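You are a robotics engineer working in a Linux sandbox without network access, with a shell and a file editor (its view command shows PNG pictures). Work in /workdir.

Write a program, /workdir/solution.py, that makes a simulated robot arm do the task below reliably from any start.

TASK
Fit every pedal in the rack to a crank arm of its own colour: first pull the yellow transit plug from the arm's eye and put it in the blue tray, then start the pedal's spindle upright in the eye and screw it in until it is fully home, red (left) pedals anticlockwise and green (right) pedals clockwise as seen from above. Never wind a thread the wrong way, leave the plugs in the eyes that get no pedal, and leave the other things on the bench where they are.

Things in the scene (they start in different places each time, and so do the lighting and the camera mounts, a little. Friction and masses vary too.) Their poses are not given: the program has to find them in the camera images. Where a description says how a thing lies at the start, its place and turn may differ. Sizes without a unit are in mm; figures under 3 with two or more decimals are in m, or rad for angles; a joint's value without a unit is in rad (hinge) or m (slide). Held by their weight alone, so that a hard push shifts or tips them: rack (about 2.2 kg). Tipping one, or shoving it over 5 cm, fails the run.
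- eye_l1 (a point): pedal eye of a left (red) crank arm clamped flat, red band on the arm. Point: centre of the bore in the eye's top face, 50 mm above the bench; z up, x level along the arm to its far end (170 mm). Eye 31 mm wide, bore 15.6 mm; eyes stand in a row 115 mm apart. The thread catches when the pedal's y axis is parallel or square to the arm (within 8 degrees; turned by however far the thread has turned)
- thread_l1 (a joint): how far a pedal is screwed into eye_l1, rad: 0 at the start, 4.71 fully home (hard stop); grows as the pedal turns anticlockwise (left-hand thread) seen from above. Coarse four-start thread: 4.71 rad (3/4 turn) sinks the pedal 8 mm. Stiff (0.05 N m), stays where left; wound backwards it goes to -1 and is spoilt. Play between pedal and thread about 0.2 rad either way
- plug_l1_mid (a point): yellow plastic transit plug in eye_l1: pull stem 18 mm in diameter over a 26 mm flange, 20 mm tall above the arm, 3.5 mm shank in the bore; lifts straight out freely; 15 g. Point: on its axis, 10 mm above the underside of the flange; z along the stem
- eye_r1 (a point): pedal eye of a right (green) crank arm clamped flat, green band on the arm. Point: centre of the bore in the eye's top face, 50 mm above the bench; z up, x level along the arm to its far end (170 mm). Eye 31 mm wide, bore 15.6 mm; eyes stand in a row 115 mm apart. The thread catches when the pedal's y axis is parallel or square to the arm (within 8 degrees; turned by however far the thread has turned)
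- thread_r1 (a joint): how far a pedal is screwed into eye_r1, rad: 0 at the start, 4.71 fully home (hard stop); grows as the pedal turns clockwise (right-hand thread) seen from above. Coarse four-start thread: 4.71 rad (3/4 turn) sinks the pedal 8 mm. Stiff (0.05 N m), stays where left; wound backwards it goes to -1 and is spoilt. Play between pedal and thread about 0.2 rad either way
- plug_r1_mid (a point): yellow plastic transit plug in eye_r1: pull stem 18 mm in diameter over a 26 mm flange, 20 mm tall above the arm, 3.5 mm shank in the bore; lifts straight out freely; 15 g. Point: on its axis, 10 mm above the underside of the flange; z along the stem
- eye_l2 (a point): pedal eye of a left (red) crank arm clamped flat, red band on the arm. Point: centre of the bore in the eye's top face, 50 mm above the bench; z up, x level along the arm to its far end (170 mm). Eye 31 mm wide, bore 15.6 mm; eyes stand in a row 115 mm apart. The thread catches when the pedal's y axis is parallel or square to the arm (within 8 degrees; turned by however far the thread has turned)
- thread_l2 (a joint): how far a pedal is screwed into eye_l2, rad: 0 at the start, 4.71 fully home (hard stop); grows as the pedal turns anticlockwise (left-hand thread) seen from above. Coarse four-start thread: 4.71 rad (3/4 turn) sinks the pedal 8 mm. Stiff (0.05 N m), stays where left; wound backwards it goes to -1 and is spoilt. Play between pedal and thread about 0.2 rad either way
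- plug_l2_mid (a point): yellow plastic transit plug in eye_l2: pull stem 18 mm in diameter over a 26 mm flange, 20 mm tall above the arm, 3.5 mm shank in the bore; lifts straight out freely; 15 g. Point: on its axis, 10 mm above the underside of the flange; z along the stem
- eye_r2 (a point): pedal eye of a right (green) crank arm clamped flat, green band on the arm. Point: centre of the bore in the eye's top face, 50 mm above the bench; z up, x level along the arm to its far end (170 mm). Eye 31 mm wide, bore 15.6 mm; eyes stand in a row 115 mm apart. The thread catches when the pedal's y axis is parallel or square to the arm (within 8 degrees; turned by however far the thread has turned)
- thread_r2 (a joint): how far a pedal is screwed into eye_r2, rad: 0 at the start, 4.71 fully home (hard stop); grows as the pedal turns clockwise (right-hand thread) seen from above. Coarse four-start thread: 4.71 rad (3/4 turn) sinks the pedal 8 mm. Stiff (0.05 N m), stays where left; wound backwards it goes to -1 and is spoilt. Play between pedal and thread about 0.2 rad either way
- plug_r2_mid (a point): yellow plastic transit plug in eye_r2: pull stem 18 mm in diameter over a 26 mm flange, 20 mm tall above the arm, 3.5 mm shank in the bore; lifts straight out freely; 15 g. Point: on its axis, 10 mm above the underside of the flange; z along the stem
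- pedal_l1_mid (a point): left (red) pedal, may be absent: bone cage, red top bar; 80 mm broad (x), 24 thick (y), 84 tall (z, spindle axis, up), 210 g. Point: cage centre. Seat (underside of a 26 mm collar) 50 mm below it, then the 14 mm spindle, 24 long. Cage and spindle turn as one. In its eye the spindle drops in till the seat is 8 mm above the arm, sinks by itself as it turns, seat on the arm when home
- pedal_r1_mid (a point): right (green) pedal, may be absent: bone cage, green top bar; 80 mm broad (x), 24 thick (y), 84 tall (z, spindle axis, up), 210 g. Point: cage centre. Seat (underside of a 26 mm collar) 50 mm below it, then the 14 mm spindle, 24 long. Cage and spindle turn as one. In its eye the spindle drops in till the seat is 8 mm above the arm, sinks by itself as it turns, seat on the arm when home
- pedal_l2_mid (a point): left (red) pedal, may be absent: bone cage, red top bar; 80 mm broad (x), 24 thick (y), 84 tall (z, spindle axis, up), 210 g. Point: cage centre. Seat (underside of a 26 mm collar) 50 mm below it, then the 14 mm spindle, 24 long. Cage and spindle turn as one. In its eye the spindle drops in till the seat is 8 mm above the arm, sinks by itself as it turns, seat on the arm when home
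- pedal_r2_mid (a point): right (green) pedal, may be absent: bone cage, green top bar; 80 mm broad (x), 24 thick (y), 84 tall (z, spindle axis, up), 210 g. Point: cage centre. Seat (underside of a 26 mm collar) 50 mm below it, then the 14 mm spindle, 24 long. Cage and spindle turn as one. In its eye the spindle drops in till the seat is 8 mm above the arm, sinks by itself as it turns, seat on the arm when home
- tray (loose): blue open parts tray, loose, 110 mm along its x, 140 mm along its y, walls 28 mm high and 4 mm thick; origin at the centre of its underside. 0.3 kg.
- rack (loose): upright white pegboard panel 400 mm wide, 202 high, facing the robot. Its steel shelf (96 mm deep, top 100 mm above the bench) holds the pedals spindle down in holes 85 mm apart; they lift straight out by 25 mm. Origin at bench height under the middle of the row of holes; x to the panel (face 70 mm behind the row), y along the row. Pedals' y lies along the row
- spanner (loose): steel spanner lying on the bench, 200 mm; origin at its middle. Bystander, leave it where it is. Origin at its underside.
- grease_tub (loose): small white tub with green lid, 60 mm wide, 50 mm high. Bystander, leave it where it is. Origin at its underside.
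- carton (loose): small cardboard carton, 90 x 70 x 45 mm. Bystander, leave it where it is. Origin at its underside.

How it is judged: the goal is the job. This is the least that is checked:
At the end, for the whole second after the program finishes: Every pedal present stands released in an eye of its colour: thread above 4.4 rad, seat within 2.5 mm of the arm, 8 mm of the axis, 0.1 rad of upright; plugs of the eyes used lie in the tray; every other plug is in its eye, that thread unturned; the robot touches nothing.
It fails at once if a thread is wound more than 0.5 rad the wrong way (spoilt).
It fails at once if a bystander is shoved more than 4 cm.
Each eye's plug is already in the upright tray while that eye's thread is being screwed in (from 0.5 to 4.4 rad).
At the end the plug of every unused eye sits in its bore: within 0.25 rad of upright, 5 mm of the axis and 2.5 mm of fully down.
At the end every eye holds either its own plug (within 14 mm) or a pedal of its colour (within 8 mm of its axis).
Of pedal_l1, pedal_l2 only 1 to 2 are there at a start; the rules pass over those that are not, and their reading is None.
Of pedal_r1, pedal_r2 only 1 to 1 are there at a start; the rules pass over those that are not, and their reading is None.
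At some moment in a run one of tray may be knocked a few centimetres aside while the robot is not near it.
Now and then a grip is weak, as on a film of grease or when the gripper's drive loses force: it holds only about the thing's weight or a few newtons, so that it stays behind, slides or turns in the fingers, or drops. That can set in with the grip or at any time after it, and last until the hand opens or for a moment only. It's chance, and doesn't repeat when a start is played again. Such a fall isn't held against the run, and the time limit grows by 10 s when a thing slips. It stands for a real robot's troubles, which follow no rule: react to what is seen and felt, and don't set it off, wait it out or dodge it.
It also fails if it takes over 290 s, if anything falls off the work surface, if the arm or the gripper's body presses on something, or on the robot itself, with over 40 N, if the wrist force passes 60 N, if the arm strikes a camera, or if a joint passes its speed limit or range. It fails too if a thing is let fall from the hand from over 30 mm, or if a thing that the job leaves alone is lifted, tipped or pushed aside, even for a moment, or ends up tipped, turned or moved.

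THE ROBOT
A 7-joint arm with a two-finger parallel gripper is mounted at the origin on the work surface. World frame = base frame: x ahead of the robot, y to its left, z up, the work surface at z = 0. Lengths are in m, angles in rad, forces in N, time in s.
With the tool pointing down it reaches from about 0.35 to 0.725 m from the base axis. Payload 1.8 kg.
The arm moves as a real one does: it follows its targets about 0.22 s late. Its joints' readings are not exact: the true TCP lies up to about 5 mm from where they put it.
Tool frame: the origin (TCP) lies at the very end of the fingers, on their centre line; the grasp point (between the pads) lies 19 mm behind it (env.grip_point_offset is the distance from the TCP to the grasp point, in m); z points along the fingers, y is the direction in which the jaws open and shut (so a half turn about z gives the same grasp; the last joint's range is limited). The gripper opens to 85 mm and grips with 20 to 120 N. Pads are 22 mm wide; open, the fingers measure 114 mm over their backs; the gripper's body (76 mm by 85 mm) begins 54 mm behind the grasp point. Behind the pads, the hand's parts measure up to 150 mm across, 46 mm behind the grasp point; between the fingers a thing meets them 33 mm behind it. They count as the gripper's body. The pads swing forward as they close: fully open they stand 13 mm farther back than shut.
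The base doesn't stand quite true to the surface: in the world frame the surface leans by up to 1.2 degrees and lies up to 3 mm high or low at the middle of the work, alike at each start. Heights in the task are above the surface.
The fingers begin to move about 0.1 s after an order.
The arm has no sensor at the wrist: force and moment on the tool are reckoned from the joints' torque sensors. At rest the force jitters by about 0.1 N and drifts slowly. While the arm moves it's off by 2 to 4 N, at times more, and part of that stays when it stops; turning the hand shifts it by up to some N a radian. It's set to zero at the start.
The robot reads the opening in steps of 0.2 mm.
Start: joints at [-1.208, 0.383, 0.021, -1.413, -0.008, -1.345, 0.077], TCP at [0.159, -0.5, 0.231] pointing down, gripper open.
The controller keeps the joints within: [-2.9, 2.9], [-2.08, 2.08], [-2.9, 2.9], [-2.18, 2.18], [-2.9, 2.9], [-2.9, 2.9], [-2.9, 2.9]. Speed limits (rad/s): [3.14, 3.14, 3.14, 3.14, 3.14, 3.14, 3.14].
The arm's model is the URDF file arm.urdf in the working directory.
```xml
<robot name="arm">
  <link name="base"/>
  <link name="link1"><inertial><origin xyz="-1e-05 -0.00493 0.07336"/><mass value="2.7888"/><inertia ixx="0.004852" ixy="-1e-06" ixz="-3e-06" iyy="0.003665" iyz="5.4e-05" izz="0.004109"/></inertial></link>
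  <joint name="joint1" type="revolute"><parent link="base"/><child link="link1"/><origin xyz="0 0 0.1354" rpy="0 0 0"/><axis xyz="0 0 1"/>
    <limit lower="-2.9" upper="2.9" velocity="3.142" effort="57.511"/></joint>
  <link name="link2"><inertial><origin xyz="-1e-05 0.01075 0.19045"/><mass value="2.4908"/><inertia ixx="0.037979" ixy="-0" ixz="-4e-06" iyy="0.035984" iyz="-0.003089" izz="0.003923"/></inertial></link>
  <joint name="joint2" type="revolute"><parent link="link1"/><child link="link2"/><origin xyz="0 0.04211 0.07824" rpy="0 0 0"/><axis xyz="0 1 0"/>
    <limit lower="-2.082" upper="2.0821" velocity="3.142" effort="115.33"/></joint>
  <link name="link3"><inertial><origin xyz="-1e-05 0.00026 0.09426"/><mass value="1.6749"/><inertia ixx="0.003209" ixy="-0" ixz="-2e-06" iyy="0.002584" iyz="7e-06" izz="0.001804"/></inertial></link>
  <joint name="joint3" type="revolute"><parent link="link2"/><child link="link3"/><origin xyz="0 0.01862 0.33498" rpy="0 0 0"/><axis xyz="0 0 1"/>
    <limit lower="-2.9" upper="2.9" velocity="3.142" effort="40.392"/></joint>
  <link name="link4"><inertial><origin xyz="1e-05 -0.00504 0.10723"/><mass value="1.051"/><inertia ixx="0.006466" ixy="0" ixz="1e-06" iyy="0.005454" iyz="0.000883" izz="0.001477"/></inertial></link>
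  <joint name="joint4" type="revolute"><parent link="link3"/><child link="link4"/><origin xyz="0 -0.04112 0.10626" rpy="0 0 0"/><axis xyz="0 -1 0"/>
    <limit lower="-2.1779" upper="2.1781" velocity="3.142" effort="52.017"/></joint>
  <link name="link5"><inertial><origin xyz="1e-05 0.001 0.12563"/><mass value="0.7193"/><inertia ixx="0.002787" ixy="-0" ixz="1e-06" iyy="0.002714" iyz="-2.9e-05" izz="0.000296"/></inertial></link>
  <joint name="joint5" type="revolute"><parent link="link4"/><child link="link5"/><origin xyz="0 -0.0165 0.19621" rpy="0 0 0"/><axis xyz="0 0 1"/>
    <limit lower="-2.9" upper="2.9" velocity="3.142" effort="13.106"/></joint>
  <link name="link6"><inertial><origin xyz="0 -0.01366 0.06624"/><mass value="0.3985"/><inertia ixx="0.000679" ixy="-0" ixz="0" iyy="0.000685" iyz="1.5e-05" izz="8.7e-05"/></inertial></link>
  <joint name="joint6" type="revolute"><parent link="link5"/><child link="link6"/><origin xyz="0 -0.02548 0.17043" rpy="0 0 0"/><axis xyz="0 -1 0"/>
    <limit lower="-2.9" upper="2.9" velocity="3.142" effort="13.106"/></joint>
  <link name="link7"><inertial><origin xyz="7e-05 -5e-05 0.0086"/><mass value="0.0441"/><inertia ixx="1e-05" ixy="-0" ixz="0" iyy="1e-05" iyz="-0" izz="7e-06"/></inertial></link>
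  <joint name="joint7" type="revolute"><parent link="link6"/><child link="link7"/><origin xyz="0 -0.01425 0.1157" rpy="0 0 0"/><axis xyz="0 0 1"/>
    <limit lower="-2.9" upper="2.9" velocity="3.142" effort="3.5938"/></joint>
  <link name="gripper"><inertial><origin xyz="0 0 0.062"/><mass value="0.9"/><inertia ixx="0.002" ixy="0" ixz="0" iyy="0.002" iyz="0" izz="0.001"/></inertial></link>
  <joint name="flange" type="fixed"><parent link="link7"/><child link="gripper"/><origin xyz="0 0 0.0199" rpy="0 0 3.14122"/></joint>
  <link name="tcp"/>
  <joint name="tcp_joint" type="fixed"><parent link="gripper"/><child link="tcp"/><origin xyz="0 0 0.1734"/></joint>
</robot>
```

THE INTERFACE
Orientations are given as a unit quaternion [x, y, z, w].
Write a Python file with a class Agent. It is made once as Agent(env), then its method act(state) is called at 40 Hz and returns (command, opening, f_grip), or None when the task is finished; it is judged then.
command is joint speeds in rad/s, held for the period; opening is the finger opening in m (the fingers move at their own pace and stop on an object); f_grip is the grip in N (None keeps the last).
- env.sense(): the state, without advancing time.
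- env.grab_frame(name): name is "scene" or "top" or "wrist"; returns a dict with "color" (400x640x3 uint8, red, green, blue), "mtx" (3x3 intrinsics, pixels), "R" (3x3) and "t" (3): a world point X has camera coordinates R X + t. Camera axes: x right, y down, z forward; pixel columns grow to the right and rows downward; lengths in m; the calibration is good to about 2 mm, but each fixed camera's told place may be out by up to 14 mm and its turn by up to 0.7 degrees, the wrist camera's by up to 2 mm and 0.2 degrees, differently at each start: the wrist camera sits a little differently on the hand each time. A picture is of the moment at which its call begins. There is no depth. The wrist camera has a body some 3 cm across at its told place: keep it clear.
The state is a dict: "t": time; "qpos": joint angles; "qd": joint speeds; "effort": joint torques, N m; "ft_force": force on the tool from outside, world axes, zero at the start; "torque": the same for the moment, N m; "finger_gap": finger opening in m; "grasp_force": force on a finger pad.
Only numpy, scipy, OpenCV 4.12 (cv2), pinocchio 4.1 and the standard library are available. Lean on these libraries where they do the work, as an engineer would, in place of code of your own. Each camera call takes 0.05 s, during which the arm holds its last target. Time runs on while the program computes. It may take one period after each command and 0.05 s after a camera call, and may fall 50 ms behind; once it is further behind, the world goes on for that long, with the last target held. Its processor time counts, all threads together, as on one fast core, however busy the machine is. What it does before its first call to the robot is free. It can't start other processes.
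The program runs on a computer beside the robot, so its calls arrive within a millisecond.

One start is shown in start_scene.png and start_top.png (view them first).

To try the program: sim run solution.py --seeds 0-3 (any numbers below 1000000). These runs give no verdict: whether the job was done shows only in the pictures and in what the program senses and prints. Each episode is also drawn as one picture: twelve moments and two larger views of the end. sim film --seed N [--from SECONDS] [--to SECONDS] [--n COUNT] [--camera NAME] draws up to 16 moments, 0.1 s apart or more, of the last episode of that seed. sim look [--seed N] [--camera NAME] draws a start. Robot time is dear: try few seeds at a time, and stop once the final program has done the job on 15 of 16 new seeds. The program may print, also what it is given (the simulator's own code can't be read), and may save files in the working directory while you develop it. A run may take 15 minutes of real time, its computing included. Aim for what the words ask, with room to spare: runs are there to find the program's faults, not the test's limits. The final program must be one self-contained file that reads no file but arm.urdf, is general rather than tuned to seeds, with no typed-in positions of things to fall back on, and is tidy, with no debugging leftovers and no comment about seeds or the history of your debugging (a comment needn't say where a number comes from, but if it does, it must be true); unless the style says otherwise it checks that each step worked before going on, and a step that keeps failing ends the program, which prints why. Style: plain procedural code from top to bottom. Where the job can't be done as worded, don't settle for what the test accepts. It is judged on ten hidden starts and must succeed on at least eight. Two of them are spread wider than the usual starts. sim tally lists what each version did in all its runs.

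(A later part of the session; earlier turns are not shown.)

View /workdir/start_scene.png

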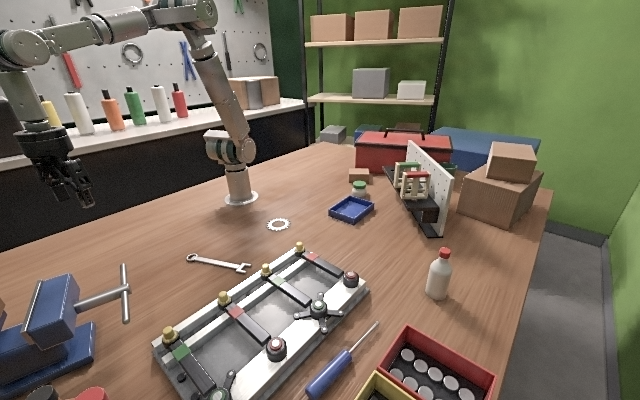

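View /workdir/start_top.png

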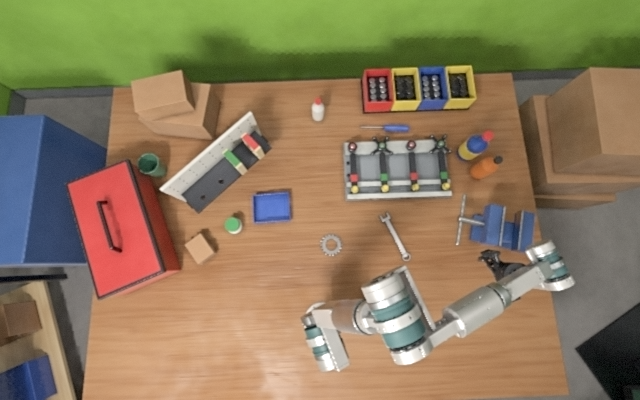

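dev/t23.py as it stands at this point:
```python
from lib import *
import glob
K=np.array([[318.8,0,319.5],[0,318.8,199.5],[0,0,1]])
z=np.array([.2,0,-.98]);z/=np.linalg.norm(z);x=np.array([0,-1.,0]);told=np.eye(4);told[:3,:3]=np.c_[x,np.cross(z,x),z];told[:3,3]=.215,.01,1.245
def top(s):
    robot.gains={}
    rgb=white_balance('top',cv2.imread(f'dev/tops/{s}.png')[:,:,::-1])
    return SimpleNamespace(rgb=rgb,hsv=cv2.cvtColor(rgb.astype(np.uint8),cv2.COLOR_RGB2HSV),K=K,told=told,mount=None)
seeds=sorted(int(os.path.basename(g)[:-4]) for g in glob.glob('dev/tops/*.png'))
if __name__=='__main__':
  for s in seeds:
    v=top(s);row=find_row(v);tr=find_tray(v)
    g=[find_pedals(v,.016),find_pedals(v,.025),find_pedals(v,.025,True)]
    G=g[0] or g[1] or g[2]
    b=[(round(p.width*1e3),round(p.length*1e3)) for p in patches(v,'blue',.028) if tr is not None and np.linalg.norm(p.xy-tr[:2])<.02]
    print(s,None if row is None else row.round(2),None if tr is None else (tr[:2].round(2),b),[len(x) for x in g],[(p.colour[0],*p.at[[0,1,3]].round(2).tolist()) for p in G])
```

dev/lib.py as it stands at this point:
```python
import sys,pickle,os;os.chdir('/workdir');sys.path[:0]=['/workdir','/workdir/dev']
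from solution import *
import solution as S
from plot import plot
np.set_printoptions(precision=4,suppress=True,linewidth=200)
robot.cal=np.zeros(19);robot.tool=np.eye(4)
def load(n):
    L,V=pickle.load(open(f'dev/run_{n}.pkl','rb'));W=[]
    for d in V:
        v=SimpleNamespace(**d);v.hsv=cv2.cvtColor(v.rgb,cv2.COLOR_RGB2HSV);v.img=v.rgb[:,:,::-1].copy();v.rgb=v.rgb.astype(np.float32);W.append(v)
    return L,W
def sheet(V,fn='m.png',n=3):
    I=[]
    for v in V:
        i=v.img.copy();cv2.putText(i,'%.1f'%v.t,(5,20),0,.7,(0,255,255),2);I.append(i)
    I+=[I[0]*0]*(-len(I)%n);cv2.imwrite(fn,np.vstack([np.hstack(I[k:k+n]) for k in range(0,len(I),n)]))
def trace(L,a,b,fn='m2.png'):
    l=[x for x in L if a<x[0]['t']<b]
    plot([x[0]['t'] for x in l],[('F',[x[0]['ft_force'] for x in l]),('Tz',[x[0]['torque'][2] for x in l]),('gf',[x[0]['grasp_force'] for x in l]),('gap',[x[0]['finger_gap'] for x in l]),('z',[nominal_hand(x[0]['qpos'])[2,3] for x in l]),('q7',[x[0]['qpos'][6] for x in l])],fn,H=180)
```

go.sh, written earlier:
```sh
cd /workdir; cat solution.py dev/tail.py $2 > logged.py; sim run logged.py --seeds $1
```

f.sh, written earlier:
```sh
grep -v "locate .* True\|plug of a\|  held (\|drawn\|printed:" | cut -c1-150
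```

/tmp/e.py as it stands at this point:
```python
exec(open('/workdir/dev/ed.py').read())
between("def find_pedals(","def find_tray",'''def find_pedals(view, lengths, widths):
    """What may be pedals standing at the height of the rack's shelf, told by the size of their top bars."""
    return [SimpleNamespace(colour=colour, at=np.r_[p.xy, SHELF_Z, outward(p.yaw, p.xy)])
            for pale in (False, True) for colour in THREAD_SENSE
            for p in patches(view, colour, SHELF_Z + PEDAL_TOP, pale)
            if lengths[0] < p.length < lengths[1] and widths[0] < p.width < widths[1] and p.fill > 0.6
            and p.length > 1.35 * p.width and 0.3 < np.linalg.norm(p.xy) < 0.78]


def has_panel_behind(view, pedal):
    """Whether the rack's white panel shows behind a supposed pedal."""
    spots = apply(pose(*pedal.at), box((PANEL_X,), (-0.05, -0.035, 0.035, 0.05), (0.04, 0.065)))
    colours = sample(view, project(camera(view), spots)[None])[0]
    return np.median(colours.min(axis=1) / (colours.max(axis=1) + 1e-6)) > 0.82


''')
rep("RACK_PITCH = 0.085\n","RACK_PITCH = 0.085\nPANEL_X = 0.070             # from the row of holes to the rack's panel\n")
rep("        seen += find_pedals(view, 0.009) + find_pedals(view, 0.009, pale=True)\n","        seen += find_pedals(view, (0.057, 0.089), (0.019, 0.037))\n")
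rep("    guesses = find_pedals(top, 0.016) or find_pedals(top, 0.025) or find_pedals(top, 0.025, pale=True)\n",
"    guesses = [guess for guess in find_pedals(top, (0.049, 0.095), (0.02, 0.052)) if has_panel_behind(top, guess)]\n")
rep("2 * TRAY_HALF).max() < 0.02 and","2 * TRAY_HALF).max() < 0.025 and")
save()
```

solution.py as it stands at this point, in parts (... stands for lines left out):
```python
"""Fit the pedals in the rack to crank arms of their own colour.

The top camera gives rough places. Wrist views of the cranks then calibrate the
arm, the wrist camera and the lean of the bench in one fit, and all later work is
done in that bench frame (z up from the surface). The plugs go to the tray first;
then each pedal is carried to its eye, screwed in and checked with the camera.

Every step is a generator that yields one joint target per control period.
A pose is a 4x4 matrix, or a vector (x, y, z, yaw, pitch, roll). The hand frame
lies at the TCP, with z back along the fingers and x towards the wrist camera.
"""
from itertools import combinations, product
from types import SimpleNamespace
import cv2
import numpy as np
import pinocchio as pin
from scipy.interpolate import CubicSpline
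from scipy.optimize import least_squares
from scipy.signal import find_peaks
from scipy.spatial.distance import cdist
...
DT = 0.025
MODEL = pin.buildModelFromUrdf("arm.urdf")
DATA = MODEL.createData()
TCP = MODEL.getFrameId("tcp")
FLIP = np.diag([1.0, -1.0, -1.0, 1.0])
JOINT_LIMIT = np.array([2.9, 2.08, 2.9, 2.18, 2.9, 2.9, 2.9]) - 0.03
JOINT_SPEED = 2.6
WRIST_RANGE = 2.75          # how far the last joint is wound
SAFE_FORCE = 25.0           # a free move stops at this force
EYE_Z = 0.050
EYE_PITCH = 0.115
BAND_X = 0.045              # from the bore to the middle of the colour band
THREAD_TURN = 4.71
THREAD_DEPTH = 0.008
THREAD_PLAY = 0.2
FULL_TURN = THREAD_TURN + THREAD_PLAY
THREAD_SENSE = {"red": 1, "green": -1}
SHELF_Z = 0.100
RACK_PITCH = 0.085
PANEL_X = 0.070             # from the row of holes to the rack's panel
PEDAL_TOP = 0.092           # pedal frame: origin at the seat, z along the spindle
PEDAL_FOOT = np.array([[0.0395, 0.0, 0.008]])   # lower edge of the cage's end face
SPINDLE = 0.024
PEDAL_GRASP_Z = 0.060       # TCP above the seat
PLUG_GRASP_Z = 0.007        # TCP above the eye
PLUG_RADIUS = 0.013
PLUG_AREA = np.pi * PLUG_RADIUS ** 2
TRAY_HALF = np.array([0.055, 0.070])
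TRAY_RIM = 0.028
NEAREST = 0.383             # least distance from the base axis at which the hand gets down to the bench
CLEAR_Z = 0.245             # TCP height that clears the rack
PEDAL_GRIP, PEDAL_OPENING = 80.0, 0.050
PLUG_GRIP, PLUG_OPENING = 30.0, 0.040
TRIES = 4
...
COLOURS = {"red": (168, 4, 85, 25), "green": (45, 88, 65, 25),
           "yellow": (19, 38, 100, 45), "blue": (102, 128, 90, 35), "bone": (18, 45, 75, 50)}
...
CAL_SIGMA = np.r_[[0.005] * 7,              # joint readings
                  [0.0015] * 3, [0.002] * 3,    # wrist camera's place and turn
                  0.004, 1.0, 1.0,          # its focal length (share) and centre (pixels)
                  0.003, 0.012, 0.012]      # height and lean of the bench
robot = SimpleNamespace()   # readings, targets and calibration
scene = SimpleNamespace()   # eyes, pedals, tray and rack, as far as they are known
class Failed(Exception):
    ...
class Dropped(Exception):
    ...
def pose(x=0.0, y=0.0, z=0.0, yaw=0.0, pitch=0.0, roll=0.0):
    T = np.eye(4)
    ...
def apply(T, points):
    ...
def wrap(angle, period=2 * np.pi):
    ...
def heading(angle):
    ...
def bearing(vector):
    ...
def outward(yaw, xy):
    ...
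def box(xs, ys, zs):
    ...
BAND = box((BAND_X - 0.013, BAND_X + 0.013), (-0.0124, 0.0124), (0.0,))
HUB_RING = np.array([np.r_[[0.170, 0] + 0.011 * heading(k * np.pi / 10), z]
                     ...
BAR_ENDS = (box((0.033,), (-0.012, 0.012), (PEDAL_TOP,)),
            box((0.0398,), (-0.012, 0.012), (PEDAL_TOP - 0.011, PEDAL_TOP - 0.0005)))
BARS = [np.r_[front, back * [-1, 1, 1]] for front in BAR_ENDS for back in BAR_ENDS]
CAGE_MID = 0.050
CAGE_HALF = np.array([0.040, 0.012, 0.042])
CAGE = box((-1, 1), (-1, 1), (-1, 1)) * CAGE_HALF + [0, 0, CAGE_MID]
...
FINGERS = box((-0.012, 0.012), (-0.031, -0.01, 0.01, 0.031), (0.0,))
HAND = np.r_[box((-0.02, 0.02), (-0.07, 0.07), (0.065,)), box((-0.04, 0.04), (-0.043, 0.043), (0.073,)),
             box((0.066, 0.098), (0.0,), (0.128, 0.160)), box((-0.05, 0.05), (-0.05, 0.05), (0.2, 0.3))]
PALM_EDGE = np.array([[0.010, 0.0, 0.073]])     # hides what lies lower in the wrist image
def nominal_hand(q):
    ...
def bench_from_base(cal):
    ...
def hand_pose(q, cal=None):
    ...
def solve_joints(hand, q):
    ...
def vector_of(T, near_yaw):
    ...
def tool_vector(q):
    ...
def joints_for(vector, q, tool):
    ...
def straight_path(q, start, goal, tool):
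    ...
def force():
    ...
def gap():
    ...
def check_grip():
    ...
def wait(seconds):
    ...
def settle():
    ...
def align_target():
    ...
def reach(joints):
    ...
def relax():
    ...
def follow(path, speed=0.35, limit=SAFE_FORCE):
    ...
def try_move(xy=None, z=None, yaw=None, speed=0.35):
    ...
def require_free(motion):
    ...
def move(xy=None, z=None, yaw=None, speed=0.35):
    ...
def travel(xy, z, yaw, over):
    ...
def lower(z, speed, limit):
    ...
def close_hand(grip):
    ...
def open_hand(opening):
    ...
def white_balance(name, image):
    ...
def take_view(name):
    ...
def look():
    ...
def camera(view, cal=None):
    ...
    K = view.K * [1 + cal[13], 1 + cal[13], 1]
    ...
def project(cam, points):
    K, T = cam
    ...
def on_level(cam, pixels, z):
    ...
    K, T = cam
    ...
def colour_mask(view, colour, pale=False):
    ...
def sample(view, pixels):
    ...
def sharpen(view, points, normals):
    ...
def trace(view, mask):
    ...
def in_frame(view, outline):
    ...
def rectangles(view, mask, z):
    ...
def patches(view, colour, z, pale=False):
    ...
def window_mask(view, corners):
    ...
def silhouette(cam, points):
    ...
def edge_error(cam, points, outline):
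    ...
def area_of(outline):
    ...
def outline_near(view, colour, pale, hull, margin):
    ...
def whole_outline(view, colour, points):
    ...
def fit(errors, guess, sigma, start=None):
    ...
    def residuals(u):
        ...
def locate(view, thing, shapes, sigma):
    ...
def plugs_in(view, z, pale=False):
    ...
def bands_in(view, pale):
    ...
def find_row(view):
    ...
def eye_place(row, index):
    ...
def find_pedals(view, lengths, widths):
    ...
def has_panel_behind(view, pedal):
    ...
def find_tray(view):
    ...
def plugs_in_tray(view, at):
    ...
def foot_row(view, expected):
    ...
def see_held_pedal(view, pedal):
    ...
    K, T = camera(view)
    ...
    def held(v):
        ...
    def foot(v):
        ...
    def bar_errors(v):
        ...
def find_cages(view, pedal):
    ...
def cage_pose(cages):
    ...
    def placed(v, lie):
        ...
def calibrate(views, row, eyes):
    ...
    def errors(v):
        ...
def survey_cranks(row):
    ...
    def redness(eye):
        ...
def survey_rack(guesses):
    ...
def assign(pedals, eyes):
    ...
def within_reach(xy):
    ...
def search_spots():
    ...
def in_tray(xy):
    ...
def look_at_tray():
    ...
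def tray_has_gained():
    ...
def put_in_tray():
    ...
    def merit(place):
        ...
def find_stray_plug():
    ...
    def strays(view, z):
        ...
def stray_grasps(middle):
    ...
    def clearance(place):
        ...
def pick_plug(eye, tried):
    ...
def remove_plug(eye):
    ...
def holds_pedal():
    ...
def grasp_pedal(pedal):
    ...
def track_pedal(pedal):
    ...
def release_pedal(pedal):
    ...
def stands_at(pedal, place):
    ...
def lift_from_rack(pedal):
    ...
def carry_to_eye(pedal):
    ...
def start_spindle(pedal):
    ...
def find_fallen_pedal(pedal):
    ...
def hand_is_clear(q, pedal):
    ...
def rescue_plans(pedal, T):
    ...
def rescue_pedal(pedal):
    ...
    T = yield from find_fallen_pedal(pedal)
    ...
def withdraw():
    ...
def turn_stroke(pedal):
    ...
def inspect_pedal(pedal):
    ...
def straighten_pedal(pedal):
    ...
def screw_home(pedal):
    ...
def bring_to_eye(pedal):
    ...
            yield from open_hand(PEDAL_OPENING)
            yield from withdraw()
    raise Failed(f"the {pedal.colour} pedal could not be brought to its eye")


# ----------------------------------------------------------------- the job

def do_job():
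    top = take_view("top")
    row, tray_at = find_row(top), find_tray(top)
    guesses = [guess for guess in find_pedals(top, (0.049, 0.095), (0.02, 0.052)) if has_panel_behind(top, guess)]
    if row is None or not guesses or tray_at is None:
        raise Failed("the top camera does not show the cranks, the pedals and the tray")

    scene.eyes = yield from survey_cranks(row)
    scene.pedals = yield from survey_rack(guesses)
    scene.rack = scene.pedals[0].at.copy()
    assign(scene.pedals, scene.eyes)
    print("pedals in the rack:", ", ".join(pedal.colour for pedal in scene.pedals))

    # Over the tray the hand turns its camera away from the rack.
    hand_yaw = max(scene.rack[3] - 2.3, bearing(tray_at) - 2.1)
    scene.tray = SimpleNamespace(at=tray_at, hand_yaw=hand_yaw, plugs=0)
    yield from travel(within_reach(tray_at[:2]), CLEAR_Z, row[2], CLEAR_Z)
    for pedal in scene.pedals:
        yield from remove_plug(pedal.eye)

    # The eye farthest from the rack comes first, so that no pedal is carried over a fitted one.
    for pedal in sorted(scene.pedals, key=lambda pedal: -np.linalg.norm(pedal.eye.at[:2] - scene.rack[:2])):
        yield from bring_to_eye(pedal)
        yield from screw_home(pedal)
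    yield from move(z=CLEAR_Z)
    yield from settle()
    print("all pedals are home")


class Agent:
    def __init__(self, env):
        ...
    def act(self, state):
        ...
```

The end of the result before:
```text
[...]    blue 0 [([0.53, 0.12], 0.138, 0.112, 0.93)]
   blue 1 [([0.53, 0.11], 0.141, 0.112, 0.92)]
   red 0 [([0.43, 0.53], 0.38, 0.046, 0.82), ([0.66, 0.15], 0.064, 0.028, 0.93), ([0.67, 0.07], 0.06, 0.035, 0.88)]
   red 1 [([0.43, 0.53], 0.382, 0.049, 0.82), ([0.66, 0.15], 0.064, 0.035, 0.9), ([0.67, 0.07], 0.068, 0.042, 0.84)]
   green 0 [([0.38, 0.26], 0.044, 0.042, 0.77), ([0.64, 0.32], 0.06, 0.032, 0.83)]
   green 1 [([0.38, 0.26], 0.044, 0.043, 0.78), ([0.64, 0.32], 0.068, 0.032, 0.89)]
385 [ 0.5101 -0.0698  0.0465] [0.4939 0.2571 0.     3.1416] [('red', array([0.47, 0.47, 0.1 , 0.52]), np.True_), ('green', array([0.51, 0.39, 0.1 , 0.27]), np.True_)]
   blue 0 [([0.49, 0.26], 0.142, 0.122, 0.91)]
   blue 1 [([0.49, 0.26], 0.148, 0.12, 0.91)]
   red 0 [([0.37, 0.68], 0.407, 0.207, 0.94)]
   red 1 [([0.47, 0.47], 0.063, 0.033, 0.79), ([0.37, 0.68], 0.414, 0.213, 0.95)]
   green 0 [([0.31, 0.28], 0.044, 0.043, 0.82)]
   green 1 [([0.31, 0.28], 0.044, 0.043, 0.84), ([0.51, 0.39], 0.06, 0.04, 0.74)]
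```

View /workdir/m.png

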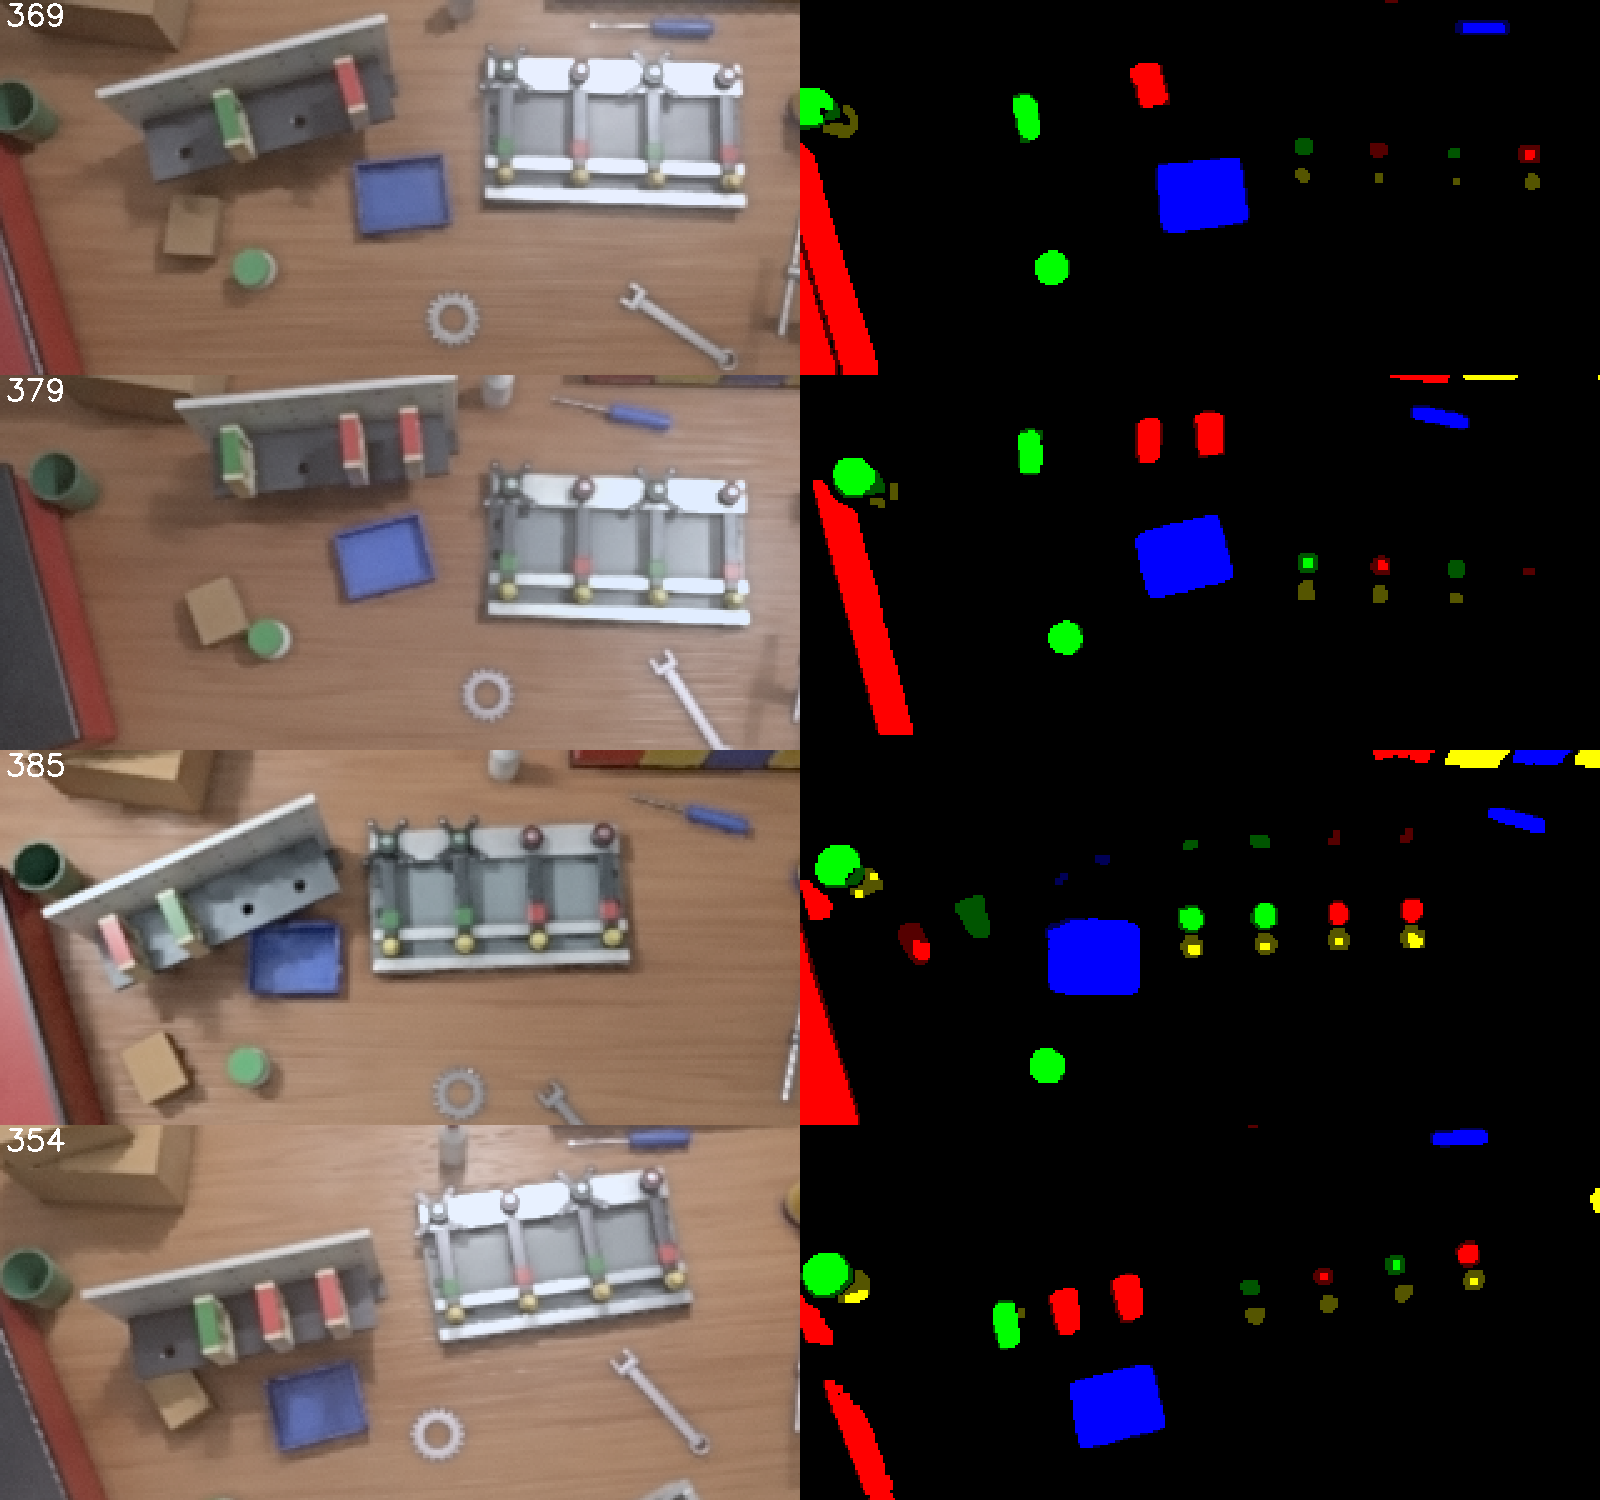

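```bash
cd /workdir && mkdir -p dev/scenes && for s in 369 379 209 226 256 292 $(seq 300 339); do f=$(sim look --seed $s --camera scene | sed -n 's/picture: //p'); mv $f dev/scenes/$s.png; done; grep -n "scene" probe0.py | head; python - <<'EOF'
import pickle
d=pickle.load(open('/workdir/dev/p0.pkl','rb'))
def show(x,k=0):
    if isinstance(x,dict): 
        for a,b in x.items(): print(' '*k,a,getattr(b,'shape',type(b))); (isinstance(b,(dict,list,tuple)) and k<4) and show(b,k+2)
    elif isinstance(x,(list,tuple)): 
        for b in x[:3]: print(' '*k,type(b)); k<4 and show(b,k+2)
show(d)
EOF
```

```text
10:        for n in ['top','scene','wrist']:
 top <class 'dict'>
   color (400, 640, 3)
   mtx (3, 3)
   R (3, 3)
   t (3,)
 scene <class 'dict'>
   color (400, 640, 3)
   mtx (3, 3)
   R (3, 3)
   t (3,)
 wrist <class 'dict'>
   color (400, 640, 3)
   mtx (3, 3)
   R (3, 3)
   t (3,)
```

```bash
cd /workdir && cat > dev/t27.py <<'EOF'
from t23 import *
f=pickle.load(open('dev/p0.pkl','rb'))['scene'];T=np.eye(4);T[:3,:3]=f['R'].T;T[:3,3]=-f['R'].T@f['t']
for g in sorted(glob.glob('dev/scenes/*.png')):
    s=int(os.path.basename(g)[:-4]);t=top(s);a=find_row(t);ta=find_tray(t)
    rgb=white_balance('scene',cv2.imread(g)[:,:,::-1])
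    v=SimpleNamespace(rgb=rgb,hsv=cv2.cvtColor(rgb.astype(np.uint8),cv2.COLOR_RGB2HSV),K=np.array(f['mtx']),told=T,mount=None)
    b=find_row(v);tb=find_tray(v)
    print(s,a if a is None else a.round(2),b if b is None else b.round(2),None if tb is None else (tb-ta)[:2].round(2))
EOF
python dev/t27.py
```

```text
209 [ 0.53 -0.14 -0.1 ] [ 0.52 -0.13 -0.14] [ 0.01 -0.01]
226 [ 0.49 -0.29 -0.01] [ 0.47 -0.29  0.02] [-0.03 -0.01]
256 [ 0.5  -0.23 -0.02] [ 0.48 -0.28 -0.  ] [-0.02 -0.07]
292 [ 0.48 -0.23  0.02] [ 0.45 -0.25  0.06] None
300 [ 0.53 -0.25 -0.03] None [-0.01 -0.05]
301 [ 0.44 -0.29  0.08] [ 0.44 -0.31  0.02] [ 0.03 -0.04]
302 [ 0.51 -0.28  0.08] [ 0.49 -0.34 -0.01] [ 0.01 -0.08]
303 [ 0.47 -0.26 -0.05] [ 0.43 -0.27 -0.06] [-0.02 -0.03]
304 [ 0.5  -0.26  0.03] [ 0.45 -0.28 -0.03] [-0.03 -0.03]
305 [ 0.53 -0.18  0.04] [ 0.49 -0.2   0.01] [-0.02 -0.04]
306 [ 0.52 -0.1   0.07] [ 0.5  -0.14  0.07] [-0.01 -0.05]
307 [ 0.45 -0.3   0.04] [ 0.42 -0.29  0.02] None
308 [ 0.44 -0.26 -0.02] [ 0.41 -0.26 -0.05] None
309 [ 0.57 -0.13  0.18] [ 0.51 -0.17  0.01] [ 0.02 -0.04]
310 [ 0.47 -0.18 -0.1 ] [ 0.48 -0.19 -0.05] [ 0.   -0.04]
311 [ 0.41 -0.18 -0.07] [ 0.4  -0.18  0.  ] [-0.04 -0.  ]
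312 [ 0.58 -0.09 -0.11] [ 0.58 -0.12 -0.14] [ 0.02 -0.07]
313 [ 0.48 -0.16  0.04] [ 0.48 -0.2  -0.03] [ 0.03 -0.05]
314 [ 0.47 -0.26  0.03] [ 0.44 -0.27 -0.  ] [-0.02 -0.02]
315 [ 0.48 -0.25  0.04] [ 0.46 -0.25 -0.02] [ 0.01 -0.02]
316 [ 0.45 -0.29  0.04] [ 0.45 -0.32 -0.03] [ 0.03 -0.05]
317 [ 0.43 -0.23  0.01] None [ 0.   -0.06]
318 [ 0.53 -0.3  -0.02] [ 0.49 -0.29 -0.18] [ 0.01 -0.01]
319 [ 0.46 -0.15 -0.01] [ 0.47 -0.17 -0.06] [ 0.04 -0.05]
320 [ 0.41 -0.27 -0.08] [ 0.44 -0.29 -0.08] [ 0.04 -0.05]
321 [ 0.48 -0.22  0.07] [ 0.47 -0.24 -0.  ] [ 0.03 -0.04]
322 [ 0.47 -0.18  0.03] [ 0.48 -0.2  -0.11] [ 0.06 -0.07]
323 [ 0.47 -0.12 -0.03] None [-0.03 -0.02]
324 [ 0.54 -0.19  0.  ] [ 0.51 -0.18 -0.05] [-0.    0.01]
325 [ 0.49 -0.19  0.  ] [ 0.49 -0.17 -0.02] [ 0.01 -0.  ]
326 [ 0.53 -0.25  0.19] [ 0.49 -0.3   0.04] [ 0.03 -0.07]
327 [ 0.5  -0.11 -0.01] [ 0.5  -0.13 -0.07] [ 0.04 -0.03]
328 [ 0.43 -0.28 -0.07] [ 0.44 -0.27 -0.02] [ 0.01 -0.01]
329 [ 0.51 -0.07  0.18] None [ 0.03 -0.  ]
330 [ 0.46 -0.3  -0.08] [ 0.44 -0.3  -0.07] [-0.02 -0.04]
331 [ 0.47 -0.17  0.04] [ 0.43 -0.19 -0.07] [ 0.02 -0.03]
332 [ 0.49 -0.26  0.03] [ 0.5  -0.29  0.03] None
333 [ 0.42 -0.22 -0.1 ] [ 0.43 -0.23  0.05] None
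334 [ 0.42 -0.16 -0.08] [ 0.44 -0.16 -0.11] [ 0.04 -0.04]
335 [ 0.46 -0.24  0.03] None [-0.02  0.02]
336 [ 0.48 -0.28 -0.08] [ 0.45 -0.26 -0.09] [-0.02  0.01]
337 [ 0.44 -0.29  0.03] [ 0.44 -0.29  0.04] None
338 [ 0.5  -0.17 -0.01] [ 0.5  -0.2  -0.05] [ 0.02 -0.06]
339 [ 0.52 -0.2   0.02] [ 0.52 -0.22  0.04] [ 0.   -0.03]
369 None [ 0.49 -0.28 -0.04] [-0.03 -0.06]
379 None [ 0.44 -0.26 -0.05] [-0.02 -0.04]
```

```bash
cd /workdir && cat > /tmp/e.py <<'EOF'
exec(open('/workdir/dev/ed.py').read())
between("def do_job():","    scene.eyes = yield from survey_cranks",'''def rough_places():
    """The row of eyes, what may be pedals, and the tray, as the fixed cameras see them."""
    top, side = take_view("top"), take_view("scene")
    # Glare that blinds the top camera rarely blinds the scene camera too.
    row, tray_at = (find(side) if find(top) is None else find(top) for find in (find_row, find_tray))
    guesses = [guess for guess in find_pedals(top, (0.049, 0.095), (0.02, 0.052)) if has_panel_behind(top, guess)]
    if row is None or not guesses or tray_at is None:
        raise Failed("the fixed cameras do not show the cranks, the pedals and the tray")
    return row, guesses, tray_at


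def do_job():
    row, guesses, tray_at = rough_places()
''')
rep("""The top camera gives rough places. Wrist views of the cranks then calibrate the
arm, the wrist camera and the lean of the bench in one fit, and all later work is
done""","""The fixed cameras give rough places. Wrist views of the cranks then calibrate the
arm, the wrist camera and the lean of the bench in one fit, and all later work is
done""")
save()
EOF
python /tmp/e.py; bash dev/go.sh 14-14 dev/d1.py > dev/o2.txt; for s in 369 385 215; do bash dev/go.sh $s-$s >> dev/o2.txt; done; bash dev/f.sh < dev/o2.txt; cp pics/film_*_14.png /tmp/f14.png
```

View /tmp/f14.png

```text
seed 14: ran (123.82 s, 5.2 s of it while the program computed)
  peaks (forces smoothed over 0.04 s; joint_speed as a share of its limit): {'wrist_N': 15.16, 'joint_speed': 0.67}
    10.5 calibrated on 23 sightings, median error 0.17 px
    18.8 pedals in the rack: red, green
    23.8    WEAK 2.7 17.7
    31.3    weak ends 2.9 17.7
    53.0    INJECT pedal [0.3991 0.054  0.1965]
    53.1    WEAK 0.0 25.3
    54.4 the red pedal slipped from the fingers
    54.4    weak ends 0.0 0.0
    57.5    locate red False [0. 0. 0. 0.] [ 460.3 -194.1   58.    60.6] 
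    73.7    locate red False [0. 0. 0. 0.] [ 460.3 -194.1   58.    60.6] 
    91.3    locate red False [0. 0. 0. 0.] [ 460.3 -194.1   58.    60.6] 
    107.7    locate red False [0. 0. 0. 0.] [ 460.3 -194.1   58.    60.6] 
    122.5 giving up: the red pedal could not be brought to its eye
    122.5 dev/run_63b2.pkl [ 0.     -0.0025  0.      0.0003 -0.0019  0.002   0.0008 -0.0008 -0.0005 -0.0004  0.     -0.0007  0.0002 -0.0003 -0.1424  0
1 run
seed 369: ran (98.57 s, 0.29 s of it while the program computed)
  peaks (forces smoothed over 0.04 s; joint_speed as a share of its limit): {'wrist_N': 6.41, 'joint_speed': 0.62}
    10.4 calibrated on 22 sightings, median error 0.22 px
    18.6 pedals in the rack: red, green
    24.3    WEAK 8.3 17.4
    24.5    weak ends 29.6 15.9
    63.5 red pedal turned 2.31 rad, seat 4.2 mm above the arm
    69.7 red pedal turned 4.83 rad, seat 0.5 mm above the arm
    90.4 green pedal turned 2.68 rad, seat 4.1 mm above the arm
    96.2 green pedal turned 4.84 rad, seat 0.5 mm above the arm
    97.2 all pedals are home
    97.2 dev/run_d3e3.pkl [-0.     -0.0023  0.0012 -0.0013 -0.0008  0.0022  0.0001 -0.0004 -0.0009 -0.0006 -0.0005 -0.0016  0.0005 -0.0015 -0.0381  0.
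1 run
seed 385: ran (101.02 s, 0.37 s of it while the program computed)
  peaks (forces smoothed over 0.04 s; joint_speed as a share of its limit): {'wrist_N': 8.7, 'joint_speed': 0.62}
    10.7 calibrated on 23 sightings, median error 0.22 px
    17.4    locate red False [0. 0. 0. 0.] [355.5 507.5 100.  339.6] 
    20.3 pedals in the rack: red, green
    65.8 red pedal turned 2.40 rad, seat 5.0 mm above the arm
    71.9 red pedal turned 4.85 rad, seat 0.9 mm above the arm
    92.7 green pedal turned 2.61 rad, seat 3.7 mm above the arm
    98.6 green pedal turned 4.83 rad, seat 0.8 mm above the arm
    99.6 all pedals are home
    99.6 dev/run_f752.pkl [-0.     -0.0022  0.0009  0.0009 -0.0007  0.0022  0.0004 -0.0019  0.0006  0.     -0.     -0.0012  0.0008  0.0007 -0.0903 -0.
1 run
seed 215: ran (99.88 s, 0.33 s of it while the program computed)
  peaks (forces smoothed over 0.04 s; joint_speed as a share of its limit): {'wrist_N': 6.49, 'joint_speed': 0.63}
    10.4 calibrated on 24 sightings, median error 0.22 px
    18.8 pedals in the rack: red, green
    65.3 green pedal turned 3.14 rad, seat 3.3 mm above the arm
    70.7 green pedal turned 4.83 rad, seat 1.1 mm above the arm
    91.5 red pedal turned 2.49 rad, seat 4.0 mm above the arm
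    97.5 red pedal turned 4.83 rad, seat 0.3 mm above the arm
    98.5 all pedals are home
    98.5 dev/run_7263.pkl [-0.     -0.0028  0.0027  0.     -0.0007  0.0025  0.0036 -0.0006  0.0008 -0.0002  0.0005 -0.0007  0.0015 -0.0002 -0.193   0.
1 run
```

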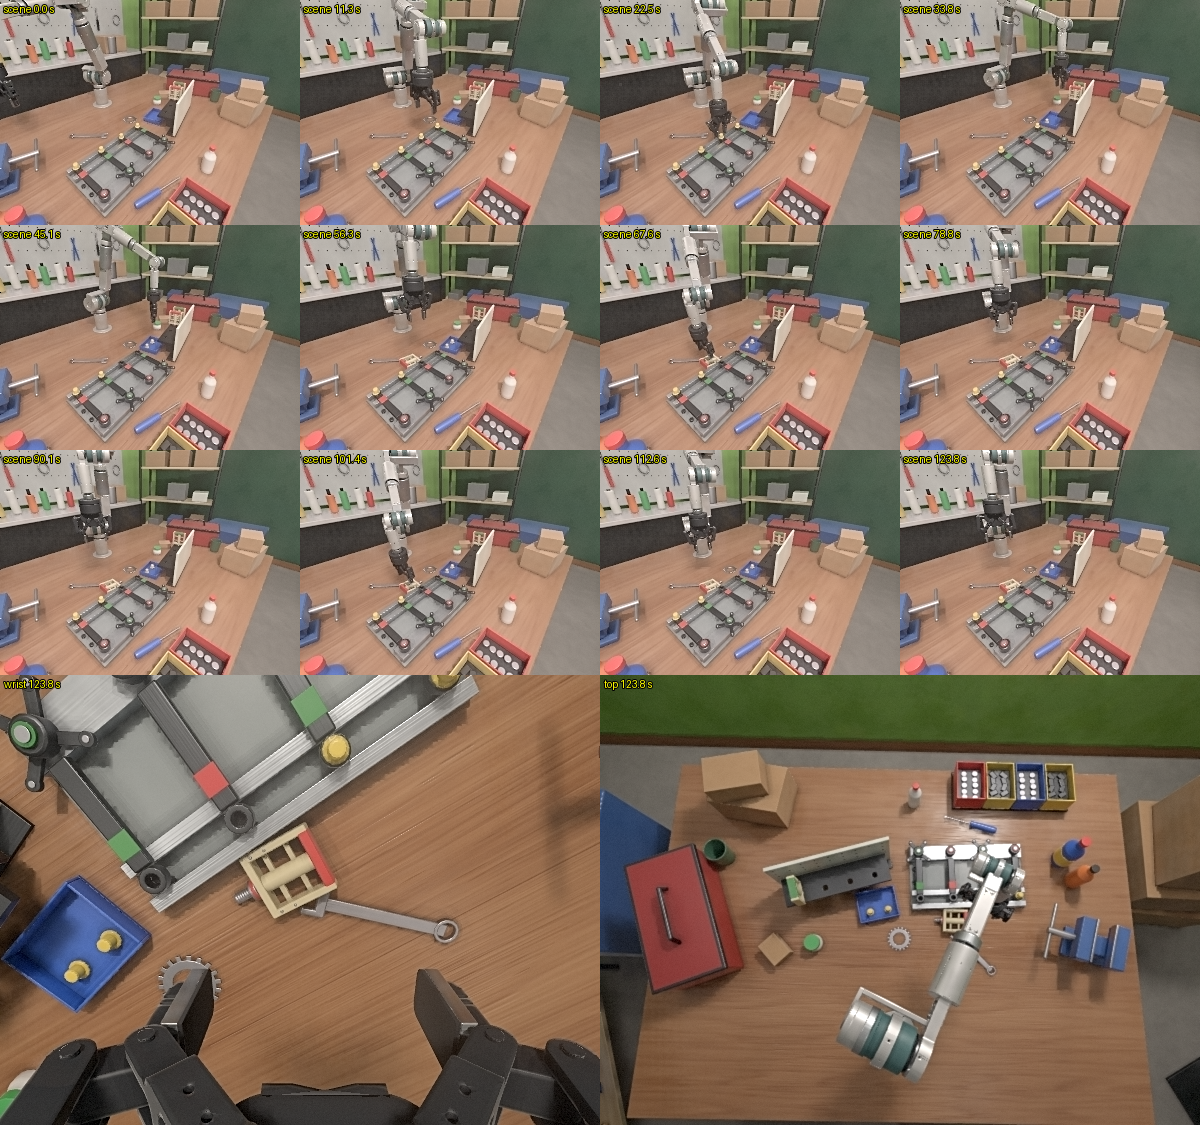

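```bash
cd /workdir && f=$(sim film --seed 14 --from 65 --to 70 --n 8 --camera wrist | sed -n 's/picture: //p'); cp $f /tmp/a.png; cat > dev/t28.py <<'EOF'
from lib import *
L,V=load('63b2');robot.cal=V[-1].cal
scene.pedals=[];p=SimpleNamespace(colour='red')
for t0 in (57.6,73.8,91.4):
    vs=[v for v in V if t0<v.t<t0+9][1:4]
    cs=[c for v in vs for c in find_cages(v,p)];T=cage_pose(cs);print([v.t for v in vs],len(cs),vector_of(T,0),T[2])
for s,q,o in L:
    if 66<s['t']<70 and round(s['t']/DT)%8==0: print(round(s['t'],1),vector_of(hand_pose(np.array(s['qpos'])),0),np.round(s['ft_force'],1),np.round(s['torque'],2),round(s['finger_gap'],4))
EOF
python dev/t28.py
```

View /tmp/a.png

```text
[59.875, 61.675, 62.75] 3 [ 0.3832 -0.155   0.0143 -0.0276  0.0525  1.5149] [-0.0525  0.9971  0.0558  0.0143]
[76.1167, 77.9167, 78.9667] 3 [ 0.3832 -0.155   0.0136 -0.0257  0.0211  1.5022] [-0.021   0.9974  0.0685  0.0136]
[93.725, 95.525, 96.6] 3 [ 0.3832 -0.155   0.0142 -0.0276  0.0538  1.5133] [-0.0538  0.9969  0.0574  0.0142]
66.0 [ 0.3847 -0.2172  0.2447 -1.4367  0.1151 -0.0401] [ 0.3 -0.3 -0.2] [-0.15 -0.06  0.07] 0.085
66.2 [ 0.3834 -0.2263  0.2418 -1.579   0.1321 -0.0486] [-0.7  0.2  0.7] [-0.03 -0.13  0.  ] 0.085
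66.4 [ 0.3878 -0.2227  0.223  -1.5944  0.14   -0.047 ] [0.8 0.2 0.7] [-0.04 -0.11 -0.02] 0.085
66.6 [ 0.3881 -0.2235  0.1878 -1.6024  0.1411 -0.0479] [0.  0.9 0.1] [-0.08 -0.1   0.05] 0.085
66.8 [ 0.3876 -0.2248  0.1452 -1.6067  0.1418 -0.0484] [0.6 1.1 0.7] [-0.06 -0.16  0.06] 0.085
67.0 [ 0.3872 -0.2252  0.1056 -1.6065  0.141  -0.0495] [-0.   0.2  0.8] [-0.05 -0.19 -0.  ] 0.085
67.2 [ 0.3866 -0.2247  0.0792 -1.6059  0.142  -0.0504] [-0.1  0.3 -0.4] [-0.08 -0.11  0.02] 0.085
67.4 [ 0.3853 -0.2242  0.0704 -1.6054  0.1431 -0.0515] [-0.2  1.  -0.2] [-0.11 -0.11  0.1 ] 0.085
67.6 [ 0.3847 -0.2241  0.0686 -1.6054  0.1437 -0.052 ] [0.3 1.1 0. ] [-0.11 -0.1   0.1 ] 0.085
67.8 [ 0.3845 -0.2239  0.0679 -1.6054  0.144  -0.0524] [0.3 0.9 0.1] [-0.1  -0.09  0.08] 0.085
68.0 [ 0.3843 -0.2238  0.0666 -1.6056  0.1442 -0.0526] [0.1 0.8 0. ] [-0.1  -0.09  0.07] 0.085
68.2 [ 0.3838 -0.2239  0.0642 -1.6068  0.144  -0.0529] [-0.3  0.7  0.5] [-0.09 -0.15  0.07] 0.085
68.4 [ 0.3834 -0.2237  0.0608 -1.6076  0.144  -0.053 ] [-0.3  0.8  0.5] [-0.09 -0.17  0.09] 0.085
68.6 [ 0.3832 -0.223   0.0564 -1.6077  0.144  -0.053 ] [0.4 0.2 0.4] [-0.07 -0.12  0.01] 0.085
68.8 [ 0.3832 -0.222   0.0513 -1.6068  0.144  -0.053 ] [ 0.8 -0.1  0.7] [-0.05 -0.13 -0.03] 0.085
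69.0 [ 0.383  -0.221   0.0458 -1.6063  0.1439 -0.053 ] [ 0.8 -0.5  0.7] [-0.04 -0.14 -0.06] 0.085
69.2 [ 0.3827 -0.2201  0.04   -1.6062  0.1439 -0.0531] [0.8 0.  0.6] [-0.05 -0.13 -0.02] 0.085
69.4 [ 0.3824 -0.2193  0.0341 -1.6062  0.1439 -0.053 ] [ 1.1 -0.7  0.9] [-0.03 -0.15 -0.08] 0.085
69.6 [ 0.3821 -0.2184  0.0284 -1.6063  0.1439 -0.053 ] [ 1.3 -0.3  1.3] [-0.04 -0.17 -0.05] 0.085
69.8 [ 0.3819 -0.2187  0.024  -1.5915  0.1422 -0.0509] [-0.3 -0.5  8.8] [ 0.29 -0.3   0.17] 0.085
```

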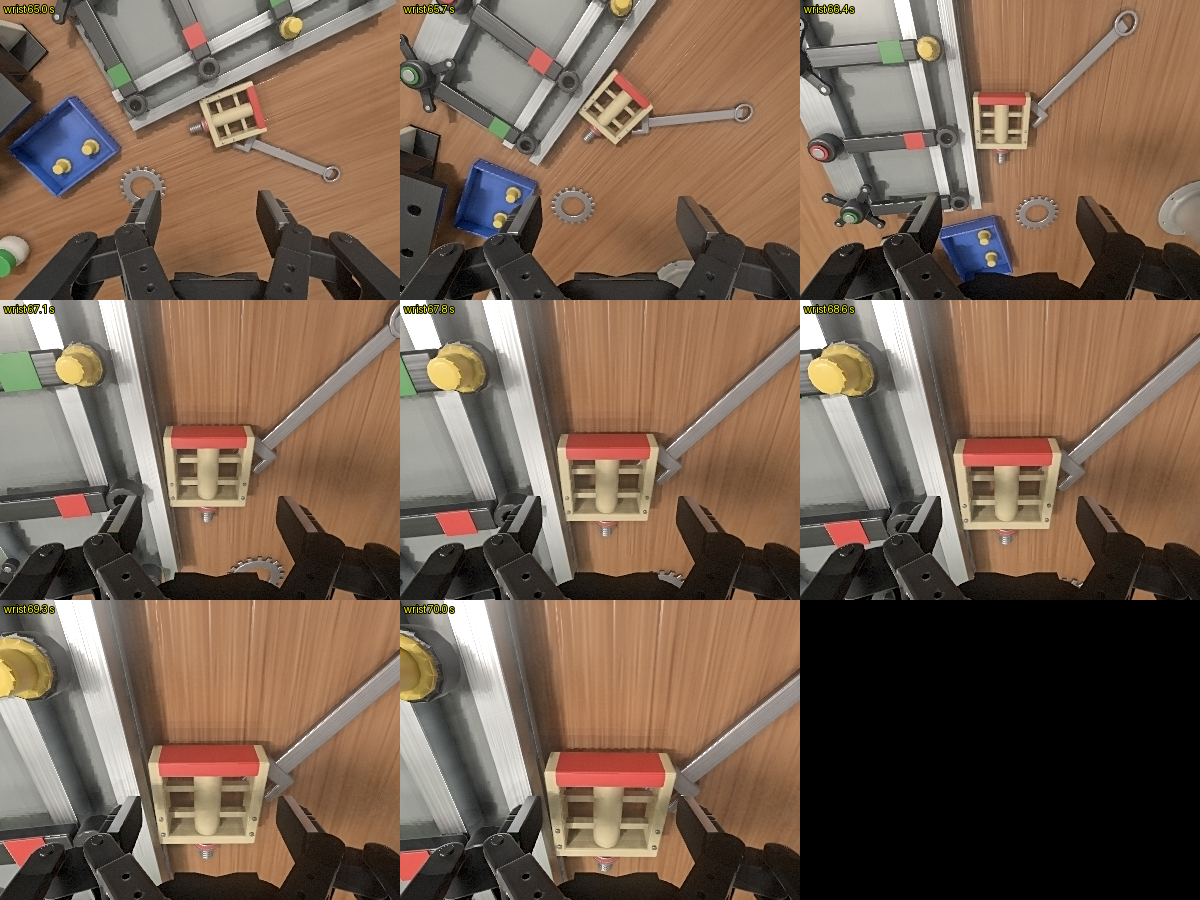

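```bash
cd /workdir && md5sum solution.py && sim run solution.py --seeds 110-115 | tee dev/final1.txt | grep -v "plug of a\|printed\|turned [123]"
```

```text
7f025e2169f506a29c4bfc8fb89a5cb4  solution.py
seed 110: ran (140.62 s, 0.19 s of it while the program computed)
  peaks (forces smoothed over 0.04 s; joint_speed as a share of its limit): {'wrist_N': 8.47, 'joint_speed': 0.64}
    calibrated on 26 sightings, median error 0.31 px
    pedals in the rack: red, red, green
    red pedal turned 4.82 rad, seat 0.0 mm above the arm
    red pedal turned 4.83 rad, seat 0.5 mm above the arm
    green pedal turned 4.84 rad, seat 0.0 mm above the arm
    all pedals are home
seed 111: ran (99.01 s, 0.18 s of it while the program computed)
  peaks (forces smoothed over 0.04 s; joint_speed as a share of its limit): {'wrist_N': 9.58, 'joint_speed': 0.62}
    calibrated on 25 sightings, median error 0.22 px
    pedals in the rack: red, green
    green pedal turned 4.83 rad, seat 1.3 mm above the arm
    red pedal turned 4.79 rad, seat 0.5 mm above the arm
    all pedals are home
seed 112: ran (144.34 s, 0.14 s of it while the program computed)
  peaks (forces smoothed over 0.04 s; joint_speed as a share of its limit): {'wrist_N': 6.95, 'joint_speed': 0.63}
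    calibrated on 22 sightings, median error 0.18 px
    pedals in the rack: red, red, green
    the plug slipped from the fingers
    red pedal turned 4.83 rad, seat 0.7 mm above the arm
    red pedal turned 4.84 rad, seat 0.7 mm above the arm
    green pedal turned 4.83 rad, seat 0.4 mm above the arm
    all pedals are home
seed 113: ran (97.28 s, 0.23 s of it while the program computed)
  peaks (forces smoothed over 0.04 s; joint_speed as a share of its limit): {'wrist_N': 8.12, 'joint_speed': 0.62}
    calibrated on 27 sightings, median error 0.26 px
    pedals in the rack: red, green
    green pedal turned 4.83 rad, seat 0.6 mm above the arm
    red pedal turned 4.83 rad, seat 0.5 mm above the arm
    all pedals are home
seed 114: ran (102.28 s, 0.18 s of it while the program computed)
  peaks (forces smoothed over 0.04 s; joint_speed as a share of its limit): {'wrist_N': 6.52, 'joint_speed': 0.64}
    calibrated on 25 sightings, median error 0.31 px
    pedals in the rack: red, green
    green pedal turned 4.82 rad, seat 0.3 mm above the arm
    the red pedal slipped from the fingers
    red pedal turned 4.83 rad, seat 0.3 mm above the arm
    all pedals are home
seed 115: ran (99.21 s, 0.21 s of it while the program computed)
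  peaks (forces smoothed over 0.04 s; joint_speed as a share of its limit): {'wrist_N': 7.86, 'joint_speed': 0.62}
    calibrated on 22 sightings, median error 0.21 px
    pedals in the rack: red, green
    red pedal turned 4.83 rad, seat 0.6 mm above the arm
    green pedal turned 4.83 rad, seat -0.2 mm above the arm
    all pedals are home
seed 110 drawn, picture: /workdir/pics/film_50_110.png
seed 111 drawn, picture: /workdir/pics/film_50_111.png
seed 112 drawn, picture: /workdir/pics/film_50_112.png
seed 113 drawn, picture: /workdir/pics/film_50_113.png
seed 114 drawn, picture: /workdir/pics/film_50_114.png
seed 115 drawn, picture: /workdir/pics/film_50_115.png
6 run
```

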